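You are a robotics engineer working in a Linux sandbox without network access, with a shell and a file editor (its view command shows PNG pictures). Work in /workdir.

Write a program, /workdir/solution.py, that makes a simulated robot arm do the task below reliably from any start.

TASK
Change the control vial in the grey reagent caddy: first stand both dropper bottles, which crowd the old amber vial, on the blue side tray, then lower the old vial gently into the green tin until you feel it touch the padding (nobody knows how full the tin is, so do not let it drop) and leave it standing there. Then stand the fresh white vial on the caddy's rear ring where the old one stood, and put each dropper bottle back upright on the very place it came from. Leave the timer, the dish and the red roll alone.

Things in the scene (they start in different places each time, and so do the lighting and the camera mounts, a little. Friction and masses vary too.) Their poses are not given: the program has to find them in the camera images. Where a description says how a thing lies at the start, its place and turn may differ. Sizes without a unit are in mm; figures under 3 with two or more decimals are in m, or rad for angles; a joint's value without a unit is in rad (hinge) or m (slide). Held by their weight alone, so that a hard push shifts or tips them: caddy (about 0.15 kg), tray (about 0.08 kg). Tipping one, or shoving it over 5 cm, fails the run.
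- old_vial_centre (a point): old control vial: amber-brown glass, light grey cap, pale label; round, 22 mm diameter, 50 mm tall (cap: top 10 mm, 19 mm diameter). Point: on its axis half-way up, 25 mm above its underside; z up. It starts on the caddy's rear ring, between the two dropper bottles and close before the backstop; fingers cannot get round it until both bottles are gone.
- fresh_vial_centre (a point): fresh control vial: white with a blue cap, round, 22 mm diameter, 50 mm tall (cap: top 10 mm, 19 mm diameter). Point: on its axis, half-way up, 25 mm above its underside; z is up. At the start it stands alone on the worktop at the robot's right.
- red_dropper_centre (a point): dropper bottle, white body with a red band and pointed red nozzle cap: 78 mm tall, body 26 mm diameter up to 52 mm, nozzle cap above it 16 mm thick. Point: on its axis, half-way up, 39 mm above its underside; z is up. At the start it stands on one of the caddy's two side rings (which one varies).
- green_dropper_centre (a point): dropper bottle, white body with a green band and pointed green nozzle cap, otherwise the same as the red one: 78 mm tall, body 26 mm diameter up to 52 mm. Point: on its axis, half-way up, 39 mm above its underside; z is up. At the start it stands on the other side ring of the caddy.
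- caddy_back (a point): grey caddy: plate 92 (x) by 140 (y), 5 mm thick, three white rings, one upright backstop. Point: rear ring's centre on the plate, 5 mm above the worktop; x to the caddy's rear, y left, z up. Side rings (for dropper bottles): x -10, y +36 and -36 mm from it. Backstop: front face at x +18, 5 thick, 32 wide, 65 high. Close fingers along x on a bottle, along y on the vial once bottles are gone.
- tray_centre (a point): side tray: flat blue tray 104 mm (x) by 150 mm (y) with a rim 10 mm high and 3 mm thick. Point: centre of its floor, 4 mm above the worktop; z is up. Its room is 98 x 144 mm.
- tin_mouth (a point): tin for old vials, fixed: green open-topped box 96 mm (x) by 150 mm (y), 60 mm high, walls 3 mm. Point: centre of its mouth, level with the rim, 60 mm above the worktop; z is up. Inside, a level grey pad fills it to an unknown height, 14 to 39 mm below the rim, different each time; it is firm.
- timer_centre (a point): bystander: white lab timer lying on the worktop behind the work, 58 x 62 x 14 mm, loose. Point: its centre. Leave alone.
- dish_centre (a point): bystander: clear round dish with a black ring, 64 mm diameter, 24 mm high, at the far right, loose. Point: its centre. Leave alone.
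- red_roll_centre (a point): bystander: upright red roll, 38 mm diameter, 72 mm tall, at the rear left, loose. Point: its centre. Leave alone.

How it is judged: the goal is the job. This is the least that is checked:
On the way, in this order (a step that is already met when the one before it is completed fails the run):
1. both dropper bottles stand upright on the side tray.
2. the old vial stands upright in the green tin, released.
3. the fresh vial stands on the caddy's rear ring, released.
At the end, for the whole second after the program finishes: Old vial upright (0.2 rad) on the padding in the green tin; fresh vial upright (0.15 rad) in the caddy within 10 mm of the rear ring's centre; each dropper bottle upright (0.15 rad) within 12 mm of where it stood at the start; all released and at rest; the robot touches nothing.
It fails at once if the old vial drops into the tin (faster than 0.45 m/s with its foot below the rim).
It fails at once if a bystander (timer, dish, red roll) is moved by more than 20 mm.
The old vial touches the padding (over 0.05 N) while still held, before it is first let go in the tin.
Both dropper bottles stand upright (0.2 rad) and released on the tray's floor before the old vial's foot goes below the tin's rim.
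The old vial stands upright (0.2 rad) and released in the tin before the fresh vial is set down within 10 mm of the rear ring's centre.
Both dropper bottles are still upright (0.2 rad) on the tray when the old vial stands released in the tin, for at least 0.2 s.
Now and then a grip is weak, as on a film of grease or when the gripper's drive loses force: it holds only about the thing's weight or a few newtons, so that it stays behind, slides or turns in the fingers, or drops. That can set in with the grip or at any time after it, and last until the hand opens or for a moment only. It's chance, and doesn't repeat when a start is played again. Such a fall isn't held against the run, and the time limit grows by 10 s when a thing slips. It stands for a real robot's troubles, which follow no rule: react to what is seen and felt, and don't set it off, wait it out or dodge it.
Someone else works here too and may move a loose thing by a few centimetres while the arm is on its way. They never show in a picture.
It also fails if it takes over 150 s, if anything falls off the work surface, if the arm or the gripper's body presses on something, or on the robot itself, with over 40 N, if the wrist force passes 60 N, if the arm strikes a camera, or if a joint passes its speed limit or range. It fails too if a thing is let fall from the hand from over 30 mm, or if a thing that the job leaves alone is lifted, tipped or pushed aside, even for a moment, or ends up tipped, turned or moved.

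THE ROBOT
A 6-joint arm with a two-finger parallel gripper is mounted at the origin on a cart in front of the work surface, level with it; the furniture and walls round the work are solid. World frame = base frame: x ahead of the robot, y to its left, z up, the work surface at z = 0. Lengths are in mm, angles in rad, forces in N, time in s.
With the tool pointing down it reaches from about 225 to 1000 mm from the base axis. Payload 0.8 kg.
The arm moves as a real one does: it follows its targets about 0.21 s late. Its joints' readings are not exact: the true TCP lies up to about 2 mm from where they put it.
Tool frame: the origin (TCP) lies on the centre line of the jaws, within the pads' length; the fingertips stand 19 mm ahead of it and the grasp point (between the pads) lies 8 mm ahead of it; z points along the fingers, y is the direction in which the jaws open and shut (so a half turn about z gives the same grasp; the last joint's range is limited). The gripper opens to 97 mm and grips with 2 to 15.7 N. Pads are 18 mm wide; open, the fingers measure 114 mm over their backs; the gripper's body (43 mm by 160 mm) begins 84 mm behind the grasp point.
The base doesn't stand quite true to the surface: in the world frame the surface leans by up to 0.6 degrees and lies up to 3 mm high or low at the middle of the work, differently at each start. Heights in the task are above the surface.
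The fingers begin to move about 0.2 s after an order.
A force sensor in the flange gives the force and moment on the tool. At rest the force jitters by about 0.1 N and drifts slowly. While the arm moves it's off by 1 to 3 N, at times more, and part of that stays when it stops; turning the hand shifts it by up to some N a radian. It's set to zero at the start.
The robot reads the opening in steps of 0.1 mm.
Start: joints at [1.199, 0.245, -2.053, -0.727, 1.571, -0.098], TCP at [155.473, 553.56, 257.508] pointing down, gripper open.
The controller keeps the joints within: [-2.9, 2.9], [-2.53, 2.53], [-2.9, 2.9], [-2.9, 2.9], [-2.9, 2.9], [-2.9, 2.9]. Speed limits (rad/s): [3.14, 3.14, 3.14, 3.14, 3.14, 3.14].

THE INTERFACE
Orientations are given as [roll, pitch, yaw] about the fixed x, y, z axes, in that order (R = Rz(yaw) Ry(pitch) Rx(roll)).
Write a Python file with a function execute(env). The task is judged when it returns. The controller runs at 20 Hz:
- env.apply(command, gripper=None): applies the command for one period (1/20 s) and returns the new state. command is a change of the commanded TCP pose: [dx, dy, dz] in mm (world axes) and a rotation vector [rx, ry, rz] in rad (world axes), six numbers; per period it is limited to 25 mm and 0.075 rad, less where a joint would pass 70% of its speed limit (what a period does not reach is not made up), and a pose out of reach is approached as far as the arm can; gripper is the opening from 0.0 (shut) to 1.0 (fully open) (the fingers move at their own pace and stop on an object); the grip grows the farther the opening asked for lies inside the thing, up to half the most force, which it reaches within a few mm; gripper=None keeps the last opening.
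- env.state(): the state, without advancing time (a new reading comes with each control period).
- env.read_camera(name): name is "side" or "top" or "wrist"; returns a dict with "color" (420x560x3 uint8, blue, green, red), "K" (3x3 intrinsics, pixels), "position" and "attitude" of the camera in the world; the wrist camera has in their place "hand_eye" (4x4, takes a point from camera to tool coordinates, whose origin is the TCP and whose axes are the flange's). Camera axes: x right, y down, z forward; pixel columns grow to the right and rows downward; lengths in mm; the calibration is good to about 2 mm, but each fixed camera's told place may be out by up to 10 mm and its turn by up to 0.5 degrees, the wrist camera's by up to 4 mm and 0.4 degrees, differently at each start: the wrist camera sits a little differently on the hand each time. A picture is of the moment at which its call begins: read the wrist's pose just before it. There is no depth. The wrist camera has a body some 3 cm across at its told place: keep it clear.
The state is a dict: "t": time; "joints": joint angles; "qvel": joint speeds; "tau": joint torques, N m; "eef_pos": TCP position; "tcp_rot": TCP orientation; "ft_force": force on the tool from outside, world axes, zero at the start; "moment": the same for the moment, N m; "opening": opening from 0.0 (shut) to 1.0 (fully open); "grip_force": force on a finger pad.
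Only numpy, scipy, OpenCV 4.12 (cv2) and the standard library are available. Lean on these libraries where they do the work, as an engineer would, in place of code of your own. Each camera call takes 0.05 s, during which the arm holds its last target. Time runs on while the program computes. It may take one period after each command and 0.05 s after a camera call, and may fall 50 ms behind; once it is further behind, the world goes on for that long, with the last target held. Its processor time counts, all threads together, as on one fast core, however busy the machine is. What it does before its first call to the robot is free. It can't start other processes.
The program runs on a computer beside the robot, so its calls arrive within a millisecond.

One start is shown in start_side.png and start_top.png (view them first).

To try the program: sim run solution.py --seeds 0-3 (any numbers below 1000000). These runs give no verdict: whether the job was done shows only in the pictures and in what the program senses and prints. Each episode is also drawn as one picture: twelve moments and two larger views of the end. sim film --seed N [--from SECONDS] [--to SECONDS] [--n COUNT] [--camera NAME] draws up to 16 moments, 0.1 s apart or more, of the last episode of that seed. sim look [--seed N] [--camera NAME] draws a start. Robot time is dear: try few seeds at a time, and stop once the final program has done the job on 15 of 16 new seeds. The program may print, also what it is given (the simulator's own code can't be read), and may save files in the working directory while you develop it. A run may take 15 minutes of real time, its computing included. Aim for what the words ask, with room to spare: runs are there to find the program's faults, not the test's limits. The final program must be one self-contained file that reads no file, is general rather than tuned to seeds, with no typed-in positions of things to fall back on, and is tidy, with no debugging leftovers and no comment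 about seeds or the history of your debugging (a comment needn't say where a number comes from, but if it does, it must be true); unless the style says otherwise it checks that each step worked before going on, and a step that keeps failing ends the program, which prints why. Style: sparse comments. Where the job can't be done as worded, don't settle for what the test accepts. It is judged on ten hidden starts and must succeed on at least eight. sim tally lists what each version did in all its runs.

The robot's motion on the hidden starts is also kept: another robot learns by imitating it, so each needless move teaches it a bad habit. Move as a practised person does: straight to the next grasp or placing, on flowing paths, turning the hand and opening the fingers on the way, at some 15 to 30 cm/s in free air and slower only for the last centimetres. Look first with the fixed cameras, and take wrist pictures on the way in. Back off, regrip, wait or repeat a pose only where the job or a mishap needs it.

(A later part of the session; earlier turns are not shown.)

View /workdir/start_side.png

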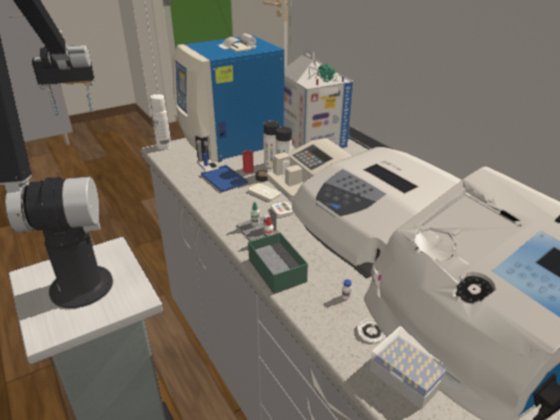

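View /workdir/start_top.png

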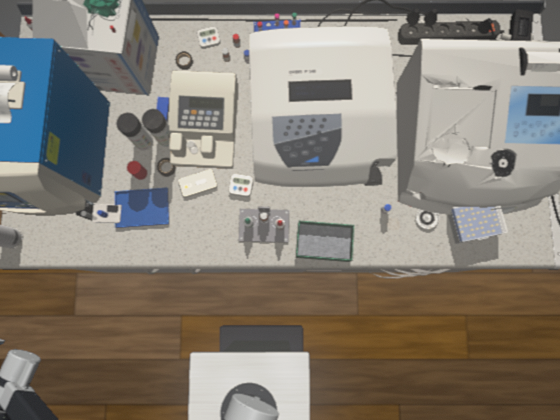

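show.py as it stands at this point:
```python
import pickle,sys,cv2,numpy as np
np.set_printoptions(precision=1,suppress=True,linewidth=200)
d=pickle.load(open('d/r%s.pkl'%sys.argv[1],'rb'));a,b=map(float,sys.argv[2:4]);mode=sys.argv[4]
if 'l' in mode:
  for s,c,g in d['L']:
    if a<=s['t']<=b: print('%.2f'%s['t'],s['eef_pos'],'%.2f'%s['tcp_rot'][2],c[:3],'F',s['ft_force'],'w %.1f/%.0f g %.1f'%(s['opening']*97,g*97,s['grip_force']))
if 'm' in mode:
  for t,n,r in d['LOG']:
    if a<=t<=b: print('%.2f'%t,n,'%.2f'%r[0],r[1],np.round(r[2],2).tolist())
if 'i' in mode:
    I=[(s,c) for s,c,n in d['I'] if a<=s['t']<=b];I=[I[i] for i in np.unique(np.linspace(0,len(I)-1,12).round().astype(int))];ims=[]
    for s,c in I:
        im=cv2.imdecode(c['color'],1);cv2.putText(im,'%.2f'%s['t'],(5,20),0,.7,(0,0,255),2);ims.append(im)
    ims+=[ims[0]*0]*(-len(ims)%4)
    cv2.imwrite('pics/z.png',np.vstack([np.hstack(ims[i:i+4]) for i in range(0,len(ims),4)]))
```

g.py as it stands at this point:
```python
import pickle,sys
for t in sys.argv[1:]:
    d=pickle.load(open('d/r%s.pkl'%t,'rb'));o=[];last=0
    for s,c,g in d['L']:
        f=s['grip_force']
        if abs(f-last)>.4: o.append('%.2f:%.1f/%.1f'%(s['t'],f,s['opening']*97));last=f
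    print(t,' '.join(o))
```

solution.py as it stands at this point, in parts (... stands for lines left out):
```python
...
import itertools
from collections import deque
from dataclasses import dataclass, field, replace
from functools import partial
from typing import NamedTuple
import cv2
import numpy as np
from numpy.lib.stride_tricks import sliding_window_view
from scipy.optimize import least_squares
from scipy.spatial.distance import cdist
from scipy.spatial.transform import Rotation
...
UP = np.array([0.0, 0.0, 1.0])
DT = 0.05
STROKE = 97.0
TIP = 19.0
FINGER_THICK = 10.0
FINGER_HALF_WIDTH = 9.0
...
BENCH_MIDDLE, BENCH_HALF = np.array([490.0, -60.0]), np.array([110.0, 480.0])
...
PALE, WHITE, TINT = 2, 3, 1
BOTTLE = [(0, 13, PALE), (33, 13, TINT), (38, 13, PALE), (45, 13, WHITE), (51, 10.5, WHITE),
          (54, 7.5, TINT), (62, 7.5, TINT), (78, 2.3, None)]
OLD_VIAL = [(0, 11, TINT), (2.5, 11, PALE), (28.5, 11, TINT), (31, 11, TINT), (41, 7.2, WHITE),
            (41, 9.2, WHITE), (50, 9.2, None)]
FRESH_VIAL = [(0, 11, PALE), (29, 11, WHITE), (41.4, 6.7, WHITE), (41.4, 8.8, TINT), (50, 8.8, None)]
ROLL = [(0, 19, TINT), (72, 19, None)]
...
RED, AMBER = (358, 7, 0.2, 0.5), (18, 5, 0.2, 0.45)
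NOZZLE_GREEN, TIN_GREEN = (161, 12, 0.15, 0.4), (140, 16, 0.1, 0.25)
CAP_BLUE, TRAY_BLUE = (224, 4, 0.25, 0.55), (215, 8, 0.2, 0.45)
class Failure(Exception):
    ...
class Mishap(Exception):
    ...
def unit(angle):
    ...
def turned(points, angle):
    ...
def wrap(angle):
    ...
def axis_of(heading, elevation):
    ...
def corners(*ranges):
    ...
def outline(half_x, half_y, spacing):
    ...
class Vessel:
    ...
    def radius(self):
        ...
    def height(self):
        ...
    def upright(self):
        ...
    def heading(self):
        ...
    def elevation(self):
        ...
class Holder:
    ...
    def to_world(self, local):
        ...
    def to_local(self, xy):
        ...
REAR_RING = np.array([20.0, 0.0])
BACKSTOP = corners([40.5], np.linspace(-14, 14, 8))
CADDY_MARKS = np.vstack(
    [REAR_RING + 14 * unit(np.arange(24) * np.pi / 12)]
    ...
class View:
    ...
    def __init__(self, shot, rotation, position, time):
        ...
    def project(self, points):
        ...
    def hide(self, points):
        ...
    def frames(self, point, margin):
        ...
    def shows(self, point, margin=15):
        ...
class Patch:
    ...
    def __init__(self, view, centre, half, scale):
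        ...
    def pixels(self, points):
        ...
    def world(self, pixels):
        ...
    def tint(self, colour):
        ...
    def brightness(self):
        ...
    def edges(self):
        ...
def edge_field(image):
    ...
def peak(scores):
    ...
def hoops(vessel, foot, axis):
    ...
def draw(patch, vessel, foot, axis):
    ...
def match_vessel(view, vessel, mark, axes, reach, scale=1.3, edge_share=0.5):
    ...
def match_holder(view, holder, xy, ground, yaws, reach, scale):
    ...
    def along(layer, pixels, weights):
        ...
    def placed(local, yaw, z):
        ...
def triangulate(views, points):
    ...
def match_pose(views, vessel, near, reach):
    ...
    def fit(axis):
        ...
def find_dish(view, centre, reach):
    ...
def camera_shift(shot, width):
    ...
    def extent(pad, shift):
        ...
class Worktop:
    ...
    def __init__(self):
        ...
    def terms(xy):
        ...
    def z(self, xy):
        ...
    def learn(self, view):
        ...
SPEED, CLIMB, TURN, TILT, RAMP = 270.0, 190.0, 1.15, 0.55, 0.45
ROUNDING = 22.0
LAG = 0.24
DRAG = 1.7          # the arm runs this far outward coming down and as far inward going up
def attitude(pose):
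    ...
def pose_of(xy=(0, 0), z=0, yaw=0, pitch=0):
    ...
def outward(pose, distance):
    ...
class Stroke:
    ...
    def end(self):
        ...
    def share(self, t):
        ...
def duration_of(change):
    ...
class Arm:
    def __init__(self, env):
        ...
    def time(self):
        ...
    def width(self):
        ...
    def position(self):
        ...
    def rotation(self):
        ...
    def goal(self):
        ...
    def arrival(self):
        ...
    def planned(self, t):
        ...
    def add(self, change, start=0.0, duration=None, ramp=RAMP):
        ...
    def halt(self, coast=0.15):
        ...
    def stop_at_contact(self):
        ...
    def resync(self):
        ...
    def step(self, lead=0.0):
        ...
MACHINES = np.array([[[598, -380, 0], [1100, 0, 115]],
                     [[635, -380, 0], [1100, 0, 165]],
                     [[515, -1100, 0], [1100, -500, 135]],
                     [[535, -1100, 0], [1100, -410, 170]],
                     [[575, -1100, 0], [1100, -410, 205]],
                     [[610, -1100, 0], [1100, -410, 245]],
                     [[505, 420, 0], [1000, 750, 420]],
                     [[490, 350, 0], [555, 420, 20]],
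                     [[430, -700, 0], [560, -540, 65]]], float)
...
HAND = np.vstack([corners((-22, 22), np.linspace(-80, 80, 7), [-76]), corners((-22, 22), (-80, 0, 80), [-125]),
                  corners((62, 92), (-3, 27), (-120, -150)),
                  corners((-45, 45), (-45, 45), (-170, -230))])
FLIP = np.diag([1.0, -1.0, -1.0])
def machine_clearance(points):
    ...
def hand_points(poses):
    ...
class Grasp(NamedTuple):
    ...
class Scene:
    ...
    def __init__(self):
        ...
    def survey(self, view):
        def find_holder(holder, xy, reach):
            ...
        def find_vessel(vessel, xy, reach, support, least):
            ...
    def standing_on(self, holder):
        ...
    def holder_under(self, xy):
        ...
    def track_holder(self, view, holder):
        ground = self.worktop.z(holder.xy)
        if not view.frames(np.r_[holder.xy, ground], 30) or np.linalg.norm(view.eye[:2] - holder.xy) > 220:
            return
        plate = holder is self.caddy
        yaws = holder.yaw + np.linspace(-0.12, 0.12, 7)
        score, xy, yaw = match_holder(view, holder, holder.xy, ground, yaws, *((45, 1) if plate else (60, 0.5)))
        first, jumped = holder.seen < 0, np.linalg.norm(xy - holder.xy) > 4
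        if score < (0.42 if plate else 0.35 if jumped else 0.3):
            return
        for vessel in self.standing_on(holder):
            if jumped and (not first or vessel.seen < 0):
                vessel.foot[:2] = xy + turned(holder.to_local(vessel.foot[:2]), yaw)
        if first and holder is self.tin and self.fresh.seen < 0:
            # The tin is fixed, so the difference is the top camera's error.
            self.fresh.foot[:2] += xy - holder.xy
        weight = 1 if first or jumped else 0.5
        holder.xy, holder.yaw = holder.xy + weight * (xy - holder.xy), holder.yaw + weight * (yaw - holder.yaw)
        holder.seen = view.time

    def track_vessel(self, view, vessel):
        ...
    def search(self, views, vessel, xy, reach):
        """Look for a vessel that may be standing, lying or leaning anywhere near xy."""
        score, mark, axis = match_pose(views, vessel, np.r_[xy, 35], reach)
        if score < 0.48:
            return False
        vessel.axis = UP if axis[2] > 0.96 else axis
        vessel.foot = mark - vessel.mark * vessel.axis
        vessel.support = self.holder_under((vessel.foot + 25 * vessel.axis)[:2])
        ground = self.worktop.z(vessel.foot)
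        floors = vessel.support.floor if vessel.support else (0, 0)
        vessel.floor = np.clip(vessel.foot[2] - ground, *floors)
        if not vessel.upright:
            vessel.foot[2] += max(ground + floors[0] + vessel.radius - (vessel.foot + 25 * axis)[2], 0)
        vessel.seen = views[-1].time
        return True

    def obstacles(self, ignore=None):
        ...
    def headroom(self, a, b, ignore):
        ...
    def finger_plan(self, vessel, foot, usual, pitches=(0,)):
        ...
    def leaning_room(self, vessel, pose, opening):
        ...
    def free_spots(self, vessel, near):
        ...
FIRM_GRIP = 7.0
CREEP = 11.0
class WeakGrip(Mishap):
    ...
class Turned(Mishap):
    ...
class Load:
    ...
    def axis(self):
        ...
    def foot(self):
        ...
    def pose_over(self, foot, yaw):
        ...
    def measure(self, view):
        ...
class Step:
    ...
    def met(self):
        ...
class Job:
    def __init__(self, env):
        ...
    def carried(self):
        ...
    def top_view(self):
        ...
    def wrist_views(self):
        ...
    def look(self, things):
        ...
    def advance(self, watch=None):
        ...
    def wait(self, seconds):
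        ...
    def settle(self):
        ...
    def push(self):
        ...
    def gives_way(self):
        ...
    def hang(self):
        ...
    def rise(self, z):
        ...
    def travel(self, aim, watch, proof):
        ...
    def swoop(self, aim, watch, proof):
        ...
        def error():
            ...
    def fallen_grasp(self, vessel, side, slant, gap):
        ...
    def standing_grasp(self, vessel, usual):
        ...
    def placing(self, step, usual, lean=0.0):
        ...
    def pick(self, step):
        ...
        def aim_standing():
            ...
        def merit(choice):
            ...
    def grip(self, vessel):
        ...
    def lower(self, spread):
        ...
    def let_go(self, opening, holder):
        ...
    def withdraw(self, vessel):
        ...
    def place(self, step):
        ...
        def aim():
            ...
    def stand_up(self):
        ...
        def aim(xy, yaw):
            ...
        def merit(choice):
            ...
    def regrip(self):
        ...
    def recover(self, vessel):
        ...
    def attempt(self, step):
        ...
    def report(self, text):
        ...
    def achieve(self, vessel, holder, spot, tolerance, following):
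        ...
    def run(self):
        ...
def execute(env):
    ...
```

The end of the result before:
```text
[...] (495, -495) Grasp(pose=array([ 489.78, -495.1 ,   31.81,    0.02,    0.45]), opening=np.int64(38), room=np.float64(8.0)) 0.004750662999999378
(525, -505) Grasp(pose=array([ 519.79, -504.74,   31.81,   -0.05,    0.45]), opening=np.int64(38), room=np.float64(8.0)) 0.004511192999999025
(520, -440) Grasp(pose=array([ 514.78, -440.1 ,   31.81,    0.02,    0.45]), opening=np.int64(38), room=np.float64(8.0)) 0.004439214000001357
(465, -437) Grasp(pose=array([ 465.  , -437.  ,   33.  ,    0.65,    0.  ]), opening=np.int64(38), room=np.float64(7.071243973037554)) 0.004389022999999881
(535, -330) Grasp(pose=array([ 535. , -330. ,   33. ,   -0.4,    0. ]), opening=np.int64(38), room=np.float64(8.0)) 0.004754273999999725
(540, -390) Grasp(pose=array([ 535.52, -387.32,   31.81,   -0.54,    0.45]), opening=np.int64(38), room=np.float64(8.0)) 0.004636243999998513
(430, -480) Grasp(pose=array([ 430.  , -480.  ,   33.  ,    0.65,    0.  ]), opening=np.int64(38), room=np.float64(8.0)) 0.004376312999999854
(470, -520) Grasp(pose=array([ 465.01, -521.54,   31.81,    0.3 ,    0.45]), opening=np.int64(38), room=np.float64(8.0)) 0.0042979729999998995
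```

```bash
cd /workdir; python3 - <<'E'
s=open('p2.py').read()
def rep(a,b):
    global s
    assert s.count(a)==1,a
    s=s.replace(a,b)
i=s.index("        vessel.axis = UP if axis[2]");j=s.index("        vessel.seen = views[-1]")
s=s[:i]+'''        vessel.support = self.holder_under((mark + (25 - vessel.mark) * axis)[:2])
        ground = self.worktop.z(mark)
        floors = vessel.support.floor if vessel.support else (0, 0)
        lying = np.clip(mark[2], *np.add(floors, ground + vessel.radius))
        if axis[2] > 0.96:
            axis = UP
        elif abs(mark[2] - lying) < 4 and axis[2] > -0.25:
            axis, mark[2] = axis_of(np.arctan2(axis[1], axis[0]), 0), lying
        vessel.foot, vessel.axis = mark - vessel.mark * axis, axis
        vessel.floor = np.clip(vessel.foot[2] - ground, *floors)
'''+s[j:]
rep('''            self.fresh.foot[:2] += xy - holder.xy
''','''            for place in [self.fresh.foot] + self.bystanders:
                place[:2] += xy - holder.xy
''')
open('p2.py','w').write(s)
E
cat p1.py p2.py > solution.py; cat solution.py rec.py drop.py > devdrop.py; time sim run devdrop.py --seeds 11,12,14,15
```

```text
seed 11: ran (30.42 s, 0.72 s of it while the program computed)
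  peaks (forces smoothed over 0.04 s; joint_speed as a share of its limit): {'wrist_N': 11.71, 'joint_speed': 0.31}
  printed:
    drop plan (4, 1.4)
       floor 2.9 open 42 yaw 1.26 err [-0.6  0.3] spot [ 0. 28.]
      7.8 s: the green bottle stands at the tray
       floor 3.7 open 42 yaw 1.26 err [-0.3  0.3] spot [  0. -28.]
     14.4 s: the red bottle stands at the tray
       floor 42.5 open 38 yaw 0.74 err [0.3 0.3] spot [0. 0.]
     20.4 s: the old vial stands at the tin
       24.96 in hand 55.0 0.45
     25.3 s: the fresh vial slid out of the fingers
    Traceback (most recent call last):
      File "/workdir/devdrop.py", line 1181, in attempt
        return self.place(step)
               ~~~~~~~~~~^^^^^^
      File "/workdir/devdrop.py", line 1091, in place
        self.travel(aim, [holder] + scene.standing_on(holder), holder)
        ~~~~~~~~~~~^^^^^^^^^^^^^^^^^^^^^^^^^^^^^^^^^^^^^^^^^^^^^^^^^^^
      File "/workdir/devdrop.py", line 904, in travel
        if not any(self.swoop(aim, watch, proof) for _ in range(3)):
               ~~~^^^^^^^^^^^^^^^^^^^^^^^^^^^^^^^^^^^^^^^^^^^^^^^^^
      File "/workdir/devdrop.py", line 904, in <genexpr>
        if not any(self.swoop(aim, watch, proof) for _ in range(3)):
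                   ~~~~~~~~~~^^^^^^^^^^^^^^^^^^^
      File "/workdir/devdrop.py", line 932, in swoop
        looked = self.advance(watch)
      File "/workdir/devdrop.py", line 865, in advance
        raise Mishap(f"the {self.carried.name} slid out of the fingers")
    program.Mishap: the fresh vial slid out of the fingers
    
    During handling of the above exception, another exception occurred:
    
    Traceback (most recent call last):
      File "/workdir/devdrop.py", line 1254, in execute
        try:_ex(r)
            ~~~^^^
      File "/workdir/devdrop.py", line 1232, in execute
        Job(env).run()
        ~~~~~~~~~~~~^^
      File "/workdir/devdrop.py", line 1224, in run
        self.achieve(scene.fresh, caddy, REAR_RING, 6.5, None)
        ~~~~~~~~~~~~^^^^^^^^^^^^^^^^^^^^^^^^^^^^^^^^^^^^^^^^^^
      File "/workdir/devdrop.py", line 1206, in achieve
        self.attempt(step)
        ~~~~~~~~~~~~^^^^^^
      File "/workdir/devdrop.py", line 1194, in attempt
        self.recover(vessel)
        ~~~~~~~~~~~~^^^^^^^^
      File "/workdir/devdrop.py", line 1163, in recover
        if scene.search(views, vessel, centre, 130):
           ~~~~~~~~~~~~^^^^^^^^^^^^^^^^^^^^^^^^^^^^
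      File "/workdir/devdrop.py", line 1285, in _s
        r=_se(self,view,v,*a);print('   %.2f search'%view.time,v.name,r,v.foot,v.axis,v.floor);return r
                                                     ^^^^^^^^^
    AttributeError: 'list' object has no attribute 'time'
    
    tag 29885069
seed 12: ran (11.12 s, 0.72 s of it while the program computed)
  peaks (forces smoothed over 0.04 s; joint_speed as a share of its limit): {'wrist_N': 5.51, 'joint_speed': 0.24}
  printed:
    drop plan (1, 1.2)
      6.3 s: the red bottle slid out of the fingers
    Traceback (most recent call last):
      File "/workdir/devdrop.py", line 1181, in attempt
        return self.place(step)
               ~~~~~~~~~~^^^^^^
      File "/workdir/devdrop.py", line 1091, in place
        self.travel(aim, [holder] + scene.standing_on(holder), holder)
        ~~~~~~~~~~~^^^^^^^^^^^^^^^^^^^^^^^^^^^^^^^^^^^^^^^^^^^^^^^^^^^
      File "/workdir/devdrop.py", line 904, in travel
        if not any(self.swoop(aim, watch, proof) for _ in range(3)):
               ~~~^^^^^^^^^^^^^^^^^^^^^^^^^^^^^^^^^^^^^^^^^^^^^^^^^
      File "/workdir/devdrop.py", line 904, in <genexpr>
        if not any(self.swoop(aim, watch, proof) for _ in range(3)):
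                   ~~~~~~~~~~^^^^^^^^^^^^^^^^^^^
      File "/workdir/devdrop.py", line 932, in swoop
        looked = self.advance(watch)
      File "/workdir/devdrop.py", line 865, in advance
        raise Mishap(f"the {self.carried.name} slid out of the fingers")
    program.Mishap: the red bottle slid out of the fingers
    
    During handling of the above exception, another exception occurred:
    
    Traceback (most recent call last):
      File "/workdir/devdrop.py", line 1254, in execute
        try:_ex(r)
            ~~~^^^
      File "/workdir/devdrop.py", line 1232, in execute
        Job(env).run()
        ~~~~~~~~~~~~^^
      File "/workdir/devdrop.py", line 1221, in run
        self.achieve(first, tray, (0, middle + far), 65, second)
        ~~~~~~~~~~~~^^^^^^^^^^^^^^^^^^^^^^^^^^^^^^^^^^^^^^^^^^^^
      File "/workdir/devdrop.py", line 1206, in achieve
        self.attempt(step)
        ~~~~~~~~~~~~^^^^^^
      File "/workdir/devdrop.py", line 1194, in attempt
        self.recover(vessel)
        ~~~~~~~~~~~~^^^^^^^^
      File "/workdir/devdrop.py", line 1163, in recover
        if scene.search(views, vessel, centre, 130):
           ~~~~~~~~~~~~^^^^^^^^^^^^^^^^^^^^^^^^^^^^
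      File "/workdir/devdrop.py", line 1285, in _s
        r=_se(self,view,v,*a);print('   %.2f search'%view.time,v.name,r,v.foot,v.axis,v.floor);return r
                                                     ^^^^^^^^^
    AttributeError: 'list' object has no attribute 'time'
    
    tag 29840339
seed 14: ran (24.51 s, 0.71 s of it while the program computed)
  peaks (forces smoothed over 0.04 s; joint_speed as a share of its limit): {'wrist_N': 14.7, 'joint_speed': 0.47}
  printed:
    drop plan (4, 1.1)
       floor 5.1 open 42 yaw 2.00 err [-0.3  0.3] spot [  0. -28.]
      7.7 s: the green bottle stands at the tray
       floor 4.4 open 42 yaw 1.12 err [-0.4  0.3] spot [ 0. 28.]
     14.4 s: the red bottle stands at the tray
     17.3 s: the grip on the old vial is weak
       18.97 in hand 25.8 0.00
     20.1 s: the old vial slid out of the fingers
    Traceback (most recent call last):
      File "/workdir/devdrop.py", line 1181, in attempt
        return self.place(step)
               ~~~~~~~~~~^^^^^^
      File "/workdir/devdrop.py", line 1091, in place
        self.travel(aim, [holder] + scene.standing_on(holder), holder)
        ~~~~~~~~~~~^^^^^^^^^^^^^^^^^^^^^^^^^^^^^^^^^^^^^^^^^^^^^^^^^^^
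      File "/workdir/devdrop.py", line 904, in travel
        if not any(self.swoop(aim, watch, proof) for _ in range(3)):
               ~~~^^^^^^^^^^^^^^^^^^^^^^^^^^^^^^^^^^^^^^^^^^^^^^^^^
      File "/workdir/devdrop.py", line 904, in <genexpr>
        if not any(self.swoop(aim, watch, proof) for _ in range(3)):
                   ~~~~~~~~~~^^^^^^^^^^^^^^^^^^^
      File "/workdir/devdrop.py", line 932, in swoop
        looked = self.advance(watch)
      File "/workdir/devdrop.py", line 865, in advance
        raise Mishap(f"the {self.carried.name} slid out of the fingers")
    program.Mishap: the old vial slid out of the fingers
    
    During handling of the above exception, another exception occurred:
    
    Traceback (most recent call last):
      File "/workdir/devdrop.py", line 1254, in execute
        try:_ex(r)
            ~~~^^^
      File "/workdir/devdrop.py", line 1232, in execute
        Job(env).run()
        ~~~~~~~~~~~~^^
      File "/workdir/devdrop.py", line 1223, in run
        self.achieve(scene.old, scene.tin, (0, 0), 65, scene.fresh)
        ~~~~~~~~~~~~^^^^^^^^^^^^^^^^^^^^^^^^^^^^^^^^^^^^^^^^^^^^^^^
      File "/workdir/devdrop.py", line 1206, in achieve
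        self.attempt(step)
        ~~~~~~~~~~~~^^^^^^
      File "/workdir/devdrop.py", line 1194, in attempt
        self.recover(vessel)
        ~~~~~~~~~~~~^^^^^^^^
      File "/workdir/devdrop.py", line 1163, in recover
        if scene.search(views, vessel, centre, 130):
           ~~~~~~~~~~~~^^^^^^^^^^^^^^^^^^^^^^^^^^^^
      File "/workdir/devdrop.py", line 1285, in _s
        r=_se(self,view,v,*a);print('   %.2f search'%view.time,v.name,r,v.foot,v.axis,v.floor);return r
                                                     ^^^^^^^^^
    AttributeError: 'list' object has no attribute 'time'
    
    tag 29857169
seed 15: ran (24.48 s, 0.28 s of it while the program computed)
  peaks (forces smoothed over 0.04 s; joint_speed as a share of its limit): {'wrist_N': 14.13, 'joint_speed': 0.3}
  printed:
    drop plan (3, 1.6)
       floor 5.7 open 42 yaw 1.72 err [-0.1  0.3] spot [ 0. 28.]
      8.5 s: the red bottle stands at the tray
       floor 7.7 open 42 yaw 1.65 err [-0.2  0.6] spot [  0. -28.]
     15.3 s: the green bottle stands at the tray
     20.1 s: the old vial slid out of the fingers
    Traceback (most recent call last):
      File "/workdir/devdrop.py", line 1181, in attempt
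        return self.place(step)
               ~~~~~~~~~~^^^^^^
      File "/workdir/devdrop.py", line 1091, in place
        self.travel(aim, [holder] + scene.standing_on(holder), holder)
        ~~~~~~~~~~~^^^^^^^^^^^^^^^^^^^^^^^^^^^^^^^^^^^^^^^^^^^^^^^^^^^
      File "/workdir/devdrop.py", line 904, in travel
        if not any(self.swoop(aim, watch, proof) for _ in range(3)):
               ~~~^^^^^^^^^^^^^^^^^^^^^^^^^^^^^^^^^^^^^^^^^^^^^^^^^
      File "/workdir/devdrop.py", line 904, in <genexpr>
        if not any(self.swoop(aim, watch, proof) for _ in range(3)):
                   ~~~~~~~~~~^^^^^^^^^^^^^^^^^^^
      File "/workdir/devdrop.py", line 932, in swoop
        looked = self.advance(watch)
      File "/workdir/devdrop.py", line 865, in advance
        raise Mishap(f"the {self.carried.name} slid out of the fingers")
    program.Mishap: the old vial slid out of the fingers
    
    During handling of the above exception, another exception occurred:
    
    Traceback (most recent call last):
      File "/workdir/devdrop.py", line 1254, in execute
        try:_ex(r)
            ~~~^^^
      File "/workdir/devdrop.py", line 1232, in execute
        Job(env).run()
        ~~~~~~~~~~~~^^
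      File "/workdir/devdrop.py", line 1223, in run
        self.achieve(scene.old, scene.tin, (0, 0), 65, scene.fresh)
        ~~~~~~~~~~~~^^^^^^^^^^^^^^^^^^^^^^^^^^^^^^^^^^^^^^^^^^^^^^^
      File "/workdir/devdrop.py", line 1206, in achieve
        self.attempt(step)
        ~~~~~~~~~~~~^^^^^^
      File "/workdir/devdrop.py", line 1194, in attempt
        self.recover(vessel)
        ~~~~~~~~~~~~^^^^^^^^
      File "/workdir/devdrop.py", line 1163, in recover
        if scene.search(views, vessel, centre, 130):
           ~~~~~~~~~~~~^^^^^^^^^^^^^^^^^^^^^^^^^^^^
      File "/workdir/devdrop.py", line 1285, in _s
        r=_se(self,view,v,*a);print('   %.2f search'%view.time,v.name,r,v.foot,v.axis,v.floor);return r
                                                     ^^^^^^^^^
    AttributeError: 'list' object has no attribute 'time'
    
    tag 29892195
seed 11 drawn, picture: /workdir/pics/film_33_11.png
seed 12 drawn, picture: /workdir/pics/film_33_12.png
seed 14 drawn, picture: /workdir/pics/film_33_14.png
seed 15 drawn, picture: /workdir/pics/film_33_15.png
4 run

real	1m14.385s
user	0m0.023s
sys	0m0.004s
```

```bash
cd /workdir; sed -i "s/%view.time,v.name,r,v.foot/%view[1].time,v.name,r,v.foot/" drop.py; python3 show.py 29892195 14.1 15.1 l; python3 show.py 29892195 7.5 8.3 l;  python3 g.py 29892195 29857169; python3 show.py 29857169 16.9 19.2 lm
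```

```text
14.12 [480.   13.6  87.2] 1.65 [ 0.  -0.  -4.6] F [-1.1  0.4 -0.8] w 25.8/0 g 7.8
14.17 [479.7  13.5  79.2] 1.65 [ 0.   0.  -3.1] F [-1.2  0.6 -0.9] w 25.8/0 g 7.8
14.22 [479.4  13.5  72.1] 1.65 [ 0.   0.  -1.8] F [-0.7 -0.3  0.4] w 25.8/0 g 7.8
14.27 [479.2  13.5  66.1] 1.65 [ 0.   0.  -0.9] F [-1.1  0.5 -0. ] w 25.8/0 g 7.8
14.32 [479.   13.5  61.4] 1.65 [ 0.   0.  -0.6] F [-0.3 -0.4 -0.3] w 25.8/0 g 7.8
14.37 [478.9  13.3  58. ] 1.65 [ 0.   0.  -0.5] F [-0.3  0.7  0.4] w 25.8/0 g 7.8
14.42 [478.9  13.1  55.7] 1.65 [ 0.   0.  -0.5] F [-0.7  0.6  0.3] w 25.8/0 g 7.8
14.47 [479.1  12.9  54.2] 1.65 [ 0.   0.  -0.6] F [-1.2  0.1  0.3] w 25.8/0 g 7.8
14.52 [479.2  12.8  53.1] 1.65 [ 0.   0.  -0.5] F [-1.   0.4  0.8] w 25.8/0 g 7.8
14.57 [479.3  12.6  52.3] 1.65 [ 0.   0.  -0.6] F [-1.3  0.3  0.3] w 25.8/0 g 7.8
14.62 [479.4  12.5  51.6] 1.65 [ 0.   0.  -0.6] F [-1.   0.5  0.1] w 25.8/0 g 7.8
14.67 [480.   12.3  51.5] 1.65 [ 0.   0.  -0.5] F [-3.2  1.  10.1] w 25.8/0 g 7.8
14.72 [480.4  12.2  51.4] 1.65 [0.  0.  5.9] F [-4.6  0.8 13.6] w 25.8/42 g 7.9
14.82 [480.5  12.2  51.4] 1.65 [0. 0. 0.] F [-4.4  0.8 13.7] w 25.8/42 g 7.9
14.87 [480.5  12.2  51.4] 1.65 [0. 0. 0.] F [-3.6  0.7 15.9] w 25.8/42 g 7.9
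14.92 [479.   12.3  50.2] 1.65 [0.1 0.  0.1] F [-0.9 -0.4  0.6] w 29.1/42 g 0.0
14.97 [478.5  12.4  49.9] 1.65 [0.6 0.  0.7] F [-0.5  0.   1.1] w 35.1/42 g 0.0
15.02 [478.2  12.4  50. ] 1.65 [1.  0.  1.8] F [-0.9 -0.   1. ] w 39.6/42 g 0.0
15.07 [478.1  12.4  50.5] 1.65 [1.  0.  3.2] F [-0.6  0.   0.6] w 41.1/42 g 0.0
7.52 [492.6  68.6  51.8] 1.72 [ 0.   0.  -0.6] F [-1.2  0.4  0.3] w 25.8/0 g 7.8
7.57 [492.2  68.6  50.4] 1.72 [ 0.   0.  -0.5] F [-1.7  0.2  0.8] w 25.8/0 g 7.8
7.62 [491.9  68.7  49.4] 1.72 [ 0.   0.  -0.5] F [-1.   0.1  0.7] w 25.8/0 g 7.8
7.67 [491.6  68.7  48.5] 1.72 [ 0.   0.  -0.5] F [-1.7  0.3  0.6] w 25.8/0 g 7.8
7.72 [491.4  68.7  47.6] 1.72 [ 0.   0.  -0.5] F [-1.4  0.1  0.4] w 25.8/0 g 7.8
7.77 [491.2  68.7  46.8] 1.72 [ 0.   0.  -0.6] F [-1.4  0.2  0.3] w 25.8/0 g 7.8
7.82 [491.1  68.8  46.1] 1.72 [ 0.   0.  -0.5] F [-1.2  0.3  0.6] w 25.8/0 g 7.8
7.87 [491.5  68.8  45.9] 1.72 [ 0.   0.  -0.5] F [-2.8 -1.1  8.9] w 25.8/0 g 7.8
7.92 [491.8  68.8  45.9] 1.72 [0.  0.  5.6] F [-3.9 -0.3 13.7] w 25.8/42 g 7.9
8.02 [491.9  68.8  45.9] 1.72 [0. 0. 0.] F [-4.2  0.1 12.2] w 25.8/42 g 7.9
8.07 [491.9  68.8  45.8] 1.72 [0. 0. 0.] F [-3.5  0.3 14.2] w 25.8/42 g 7.9
8.12 [490.6  68.8  44.8] 1.72 [0.1 0.  0.1] F [-1.   0.8  1. ] w 29.1/42 g 0.0
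8.17 [490.   68.8  44.4] 1.72 [0.6 0.1 0.7] F [-0.9  0.4  1.6] w 35.1/42 g 0.0
8.22 [489.7  68.8  44.2] 1.72 [1.  0.1 1.8] F [-1.1  0.6  1.1] w 39.6/42 g 0.0
8.27 [489.5  68.8  44.7] 1.72 [1.  0.1 3.2] F [-1.2  0.5  1. ] w 41.1/42 g 0.0
29892195 4.77:2.5/25.9 4.82:7.8/25.8 8.12:0.0/29.1 11.27:2.5/25.9 11.32:7.8/25.8 14.92:0.0/29.1 17.67:1.2/21.9 17.72:7.9/21.8 19.62:0.0/24.9
29857169 3.37:2.4/25.9 3.42:7.8/25.8 7.37:0.0/29.1 10.42:2.9/25.9 10.47:7.8/25.8 14.07:0.0/29.1 17.12:2.1/21.9 17.17:7.8/21.9 17.32:6.5/21.9 17.37:4.5/21.9 17.77:0.0/25.2 18.17:2.0/21.9 18.22:7.8/21.9 19.62:0.0/25.1
16.92 [504.2 248.6  42.4] 0.21 [0.  0.  0.8] F [ 0.4 -0.1  0.5] w 38.0/0 g 0.0
16.97 [503.7 248.8  41.6] 0.21 [0.  0.  0.2] F [0.1 0.6 0.3] w 38.0/0 g 0.0
17.02 [503.3 248.9  41.4] 0.21 [0. 0. 0.] F [-0.1  1.2  0.1] w 34.8/0 g 0.0
17.07 [503.1 249.1  41.3] 0.21 [0. 0. 0.] F [-0.3  1.1  0.1] w 28.9/0 g 0.0
17.12 [503.  249.2  41.3] 0.21 [0. 0. 0.] F [-0.   0.3  0.3] w 21.9/0 g 2.1
17.17 [502.9 249.3  41.3] 0.21 [0. 0. 0.] F [-0.1  0.8  0.6] w 21.9/0 g 7.8
17.27 [502.9 249.4  41.3] 0.21 [0.6 0.3 0.8] F [-0.   1.1  1. ] w 21.9/0 g 7.8
17.32 [502.8 249.4  41.3] 0.21 [0.9 0.5 1.8] F [-0.3  0.9  0.4] w 21.9/0 g 6.5
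17.37 [502.8 249.4  41.3] 0.21 [-0.  -0.  -0.1] F [0.1 1.  0.4] w 21.9/0 g 4.5
17.42 [502.8 249.4  41.2] 0.21 [-0.3 -0.1 -0.4] F [0.1 1.  1.1] w 21.9/0 g 4.3
17.47 [502.3 249.3  40.9] 0.21 [-0.5 -0.2 -0.8] F [-0.2  1.1  0.4] w 21.9/0 g 4.3
17.52 [502.1 249.3  40.7] 0.21 [-0.5 -0.2 -0.8] F [0.1 0.9 0.6] w 21.9/0 g 4.3
17.57 [502.  249.3  40.7] 0.21 [-0.3 -0.1 -0.4] F [0.3 0.8 0.5] w 21.9/38 g 4.3
17.62 [502.  249.2  40.7] 0.21 [-0.  -0.  -0.1] F [-0.1  0.9  0.2] w 21.9/38 g 4.3
17.67 [502.  249.2  40.7] 0.21 [0. 0. 0.] F [-0.1  0.9  0.3] w 21.9/38 g 4.3
17.72 [502.  249.2  40.7] 0.21 [0. 0. 0.] F [-0.   0.9  0.3] w 21.9/38 g 4.3
17.77 [502.  249.2  40.7] 0.21 [0. 0. 0.] F [-0.2  1.  -0.2] w 25.2/38 g 0.0
17.82 [502.1 249.2  40.7] 0.21 [0. 0. 0.] F [-0.6  0.9 -0.3] w 31.1/38 g 0.0
17.87 [502.3 249.3  40.9] 0.21 [0. 0. 0.] F [-0.7  0.4 -0.1] w 35.6/0 g 0.0
17.92 [502.4 249.3  40.9] 0.21 [0. 0. 0.] F [-0.6  0.6 -0.1] w 37.2/0 g 0.0
17.97 [502.5 249.4  41. ] 0.21 [0. 0. 0.] F [-0.3  0.5 -0.1] w 37.7/0 g 0.0
18.02 [502.5 249.4  41. ] 0.21 [0. 0. 0.] F [-0.3  0.4 -0. ] w 37.8/0 g 0.0
18.07 [502.6 249.4  41.1] 0.21 [0. 0. 0.] F [-0.2  0.4 -0.1] w 34.7/0 g 0.0
18.12 [502.6 249.4  41.1] 0.21 [0. 0. 0.] F [-0.2  0.3 -0.3] w 28.9/0 g 0.0
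18.17 [502.6 249.4  41.1] 0.21 [0. 0. 0.] F [-0.4  0.4 -0.2] w 21.9/0 g 2.0
18.22 [502.6 249.4  41.1] 0.21 [0. 0. 0.] F [-0.5  0.4 -0.4] w 21.9/0 g 7.8
18.32 [502.6 249.4  41.1] 0.21 [0.6 0.3 0.8] F [-0.2  0.4 -0.6] w 21.9/0 g 7.8
18.37 [502.6 249.4  41.2] 0.21 [0.9 0.5 1.8] F [-0.3  0.2 -0.8] w 21.9/0 g 7.8
18.42 [502.6 249.4  41.2] 0.21 [0.9 0.5 3.2] F [-0.4  0.3 -0.6] w 21.9/0 g 7.8
18.47 [502.6 249.4  41.1] 0.21 [0.6 0.3 7.7] F [0.1 0.1 0.6] w 21.9/0 g 7.8
18.57 [500.9 248.7  41.9] 0.21 [ 0.  0. 11.] F [-0.1  1.3 -1.6] w 21.9/0 g 7.8
18.62 [500.6 248.6  44.5] 0.21 [0.  0.  8.8] F [-0.1  1.1 -1.6] w 21.9/0 g 7.8
18.67 [500.5 248.6  49. ] 0.21 [0.  0.  9.4] F [-0.3  0.4 -1. ] w 21.9/0 g 7.8
18.72 [501.4 248.9  55.8] 0.21 [ 0.   0.  14.2] F [-0.3  1.  -0.7] w 21.9/0 g 7.8
18.82 [502.8 249.5  72.7] 0.21 [ 0.   0.  14.2] F [-0.9  1.2 -0.2] w 21.9/0 g 7.8
18.87 [503.3 249.7  81.3] 0.21 [-0.  -0.2  9.1] F [-0.3  1.  -1.2] w 21.9/0 g 7.8
18.92 [503.3 249.7  89.7] 0.21 [-0.1 -1.   8.2] F [ 0.3 -0.1 -1.7] w 21.9/0 g 7.8
18.97 [503.3 249.7  98.6] 0.21 [-0.2 -4.6  9.9] F [-1.2 -0.4 -1.3] w 21.9/0 g 7.8
19.07 [503.  249.6 116.6] 0.21 [-0.5 -9.3  6.4] F [ 0.1  0.4 -1.3] w 21.9/0 g 7.8
19.12 [502.7 249.  124.3] 0.21 [-0.5 -8.9  2.4] F [-0.9  1.7 -0.7] w 21.9/0 g 7.8
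19.17 [502.8 246.6 131. ] 0.21 [ -0.6 -10.9   1.1] F [-0.8  0.3 -0.1] w 21.9/0 g 7.8
17.17 old vial 0.21 [-0.2 -0.   8.7] [0.0, 0.0, 1.0]
18.22 old vial 0.25 [-0.4 -0.   8.9] [0.0, 0.0, 1.0]
18.47 old vial 0.26 [-0.4  0.   8.9] [0.0, 0.0, 1.0]
18.47 old vial 0.20 [1.2 0.  8.9] [0.0, 0.0, 1.0]
18.47 old vial 0.26 [-1.4  0.   8.9] [0.0, 0.0, 1.0]
18.47 old vial 0.24 [ 1.6 -0.2 12.9] [0.0, 0.0, 1.0]
18.47 old vial 0.20 [-3.4 -0.5  8.4] [-0.24, 0.0, 0.97]
18.47 old vial 0.20 [-4.2 -0.2  8.8] [-0.24, 0.0, 0.97]
18.47 old vial 0.35 [-0.   0.2  8.4] [0.25, 0.0, 0.97]
18.47 old vial 0.30 [ 6.9 -0.7 22. ] [0.25, 0.0, 0.97]
18.47 old vial 0.17 [-4.8 -1.1  6.8] [-0.48, 0.0, 0.88]
18.47 old vial 0.17 [-5.8 -0.6  5. ] [-0.48, 0.0, 0.88]
18.47 old vial 0.36 [1.1 0.1 6.8] [0.48, 0.0, 0.88]
18.47 old vial 0.12 [20.8 -0.2 31.3] [0.48, 0.0, 0.88]
18.47 old vial 0.14 [-8.3 -1.3  3.8] [-0.72, 0.0, 0.7]
18.47 old vial 0.15 [-9.  -0.8  2.2] [-0.72, 0.0, 0.7]
18.47 old vial 0.13 [9.1 1.  3.7] [0.72, 0.0, 0.69]
18.47 old vial 0.13 [ 3.5  0.9 -3.9] [0.72, 0.0, 0.69]
18.72 old vial 0.83 [ 0.3 -0.   8.9] [0.0, 0.0, 1.0]
18.97 old vial 0.84 [ 0.1 -0.   8.9] [0.0, 0.0, 1.0]
18.97 old vial 0.76 [1.2 0.  8.9] [0.0, 0.0, 1.0]
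18.97 old vial 0.82 [0.1 0.1 8.9] [0.0, 0.0, 1.0]
18.97 old vial 0.81 [ 0.9 -0.2 10.6] [0.0, 0.0, 1.0]
```

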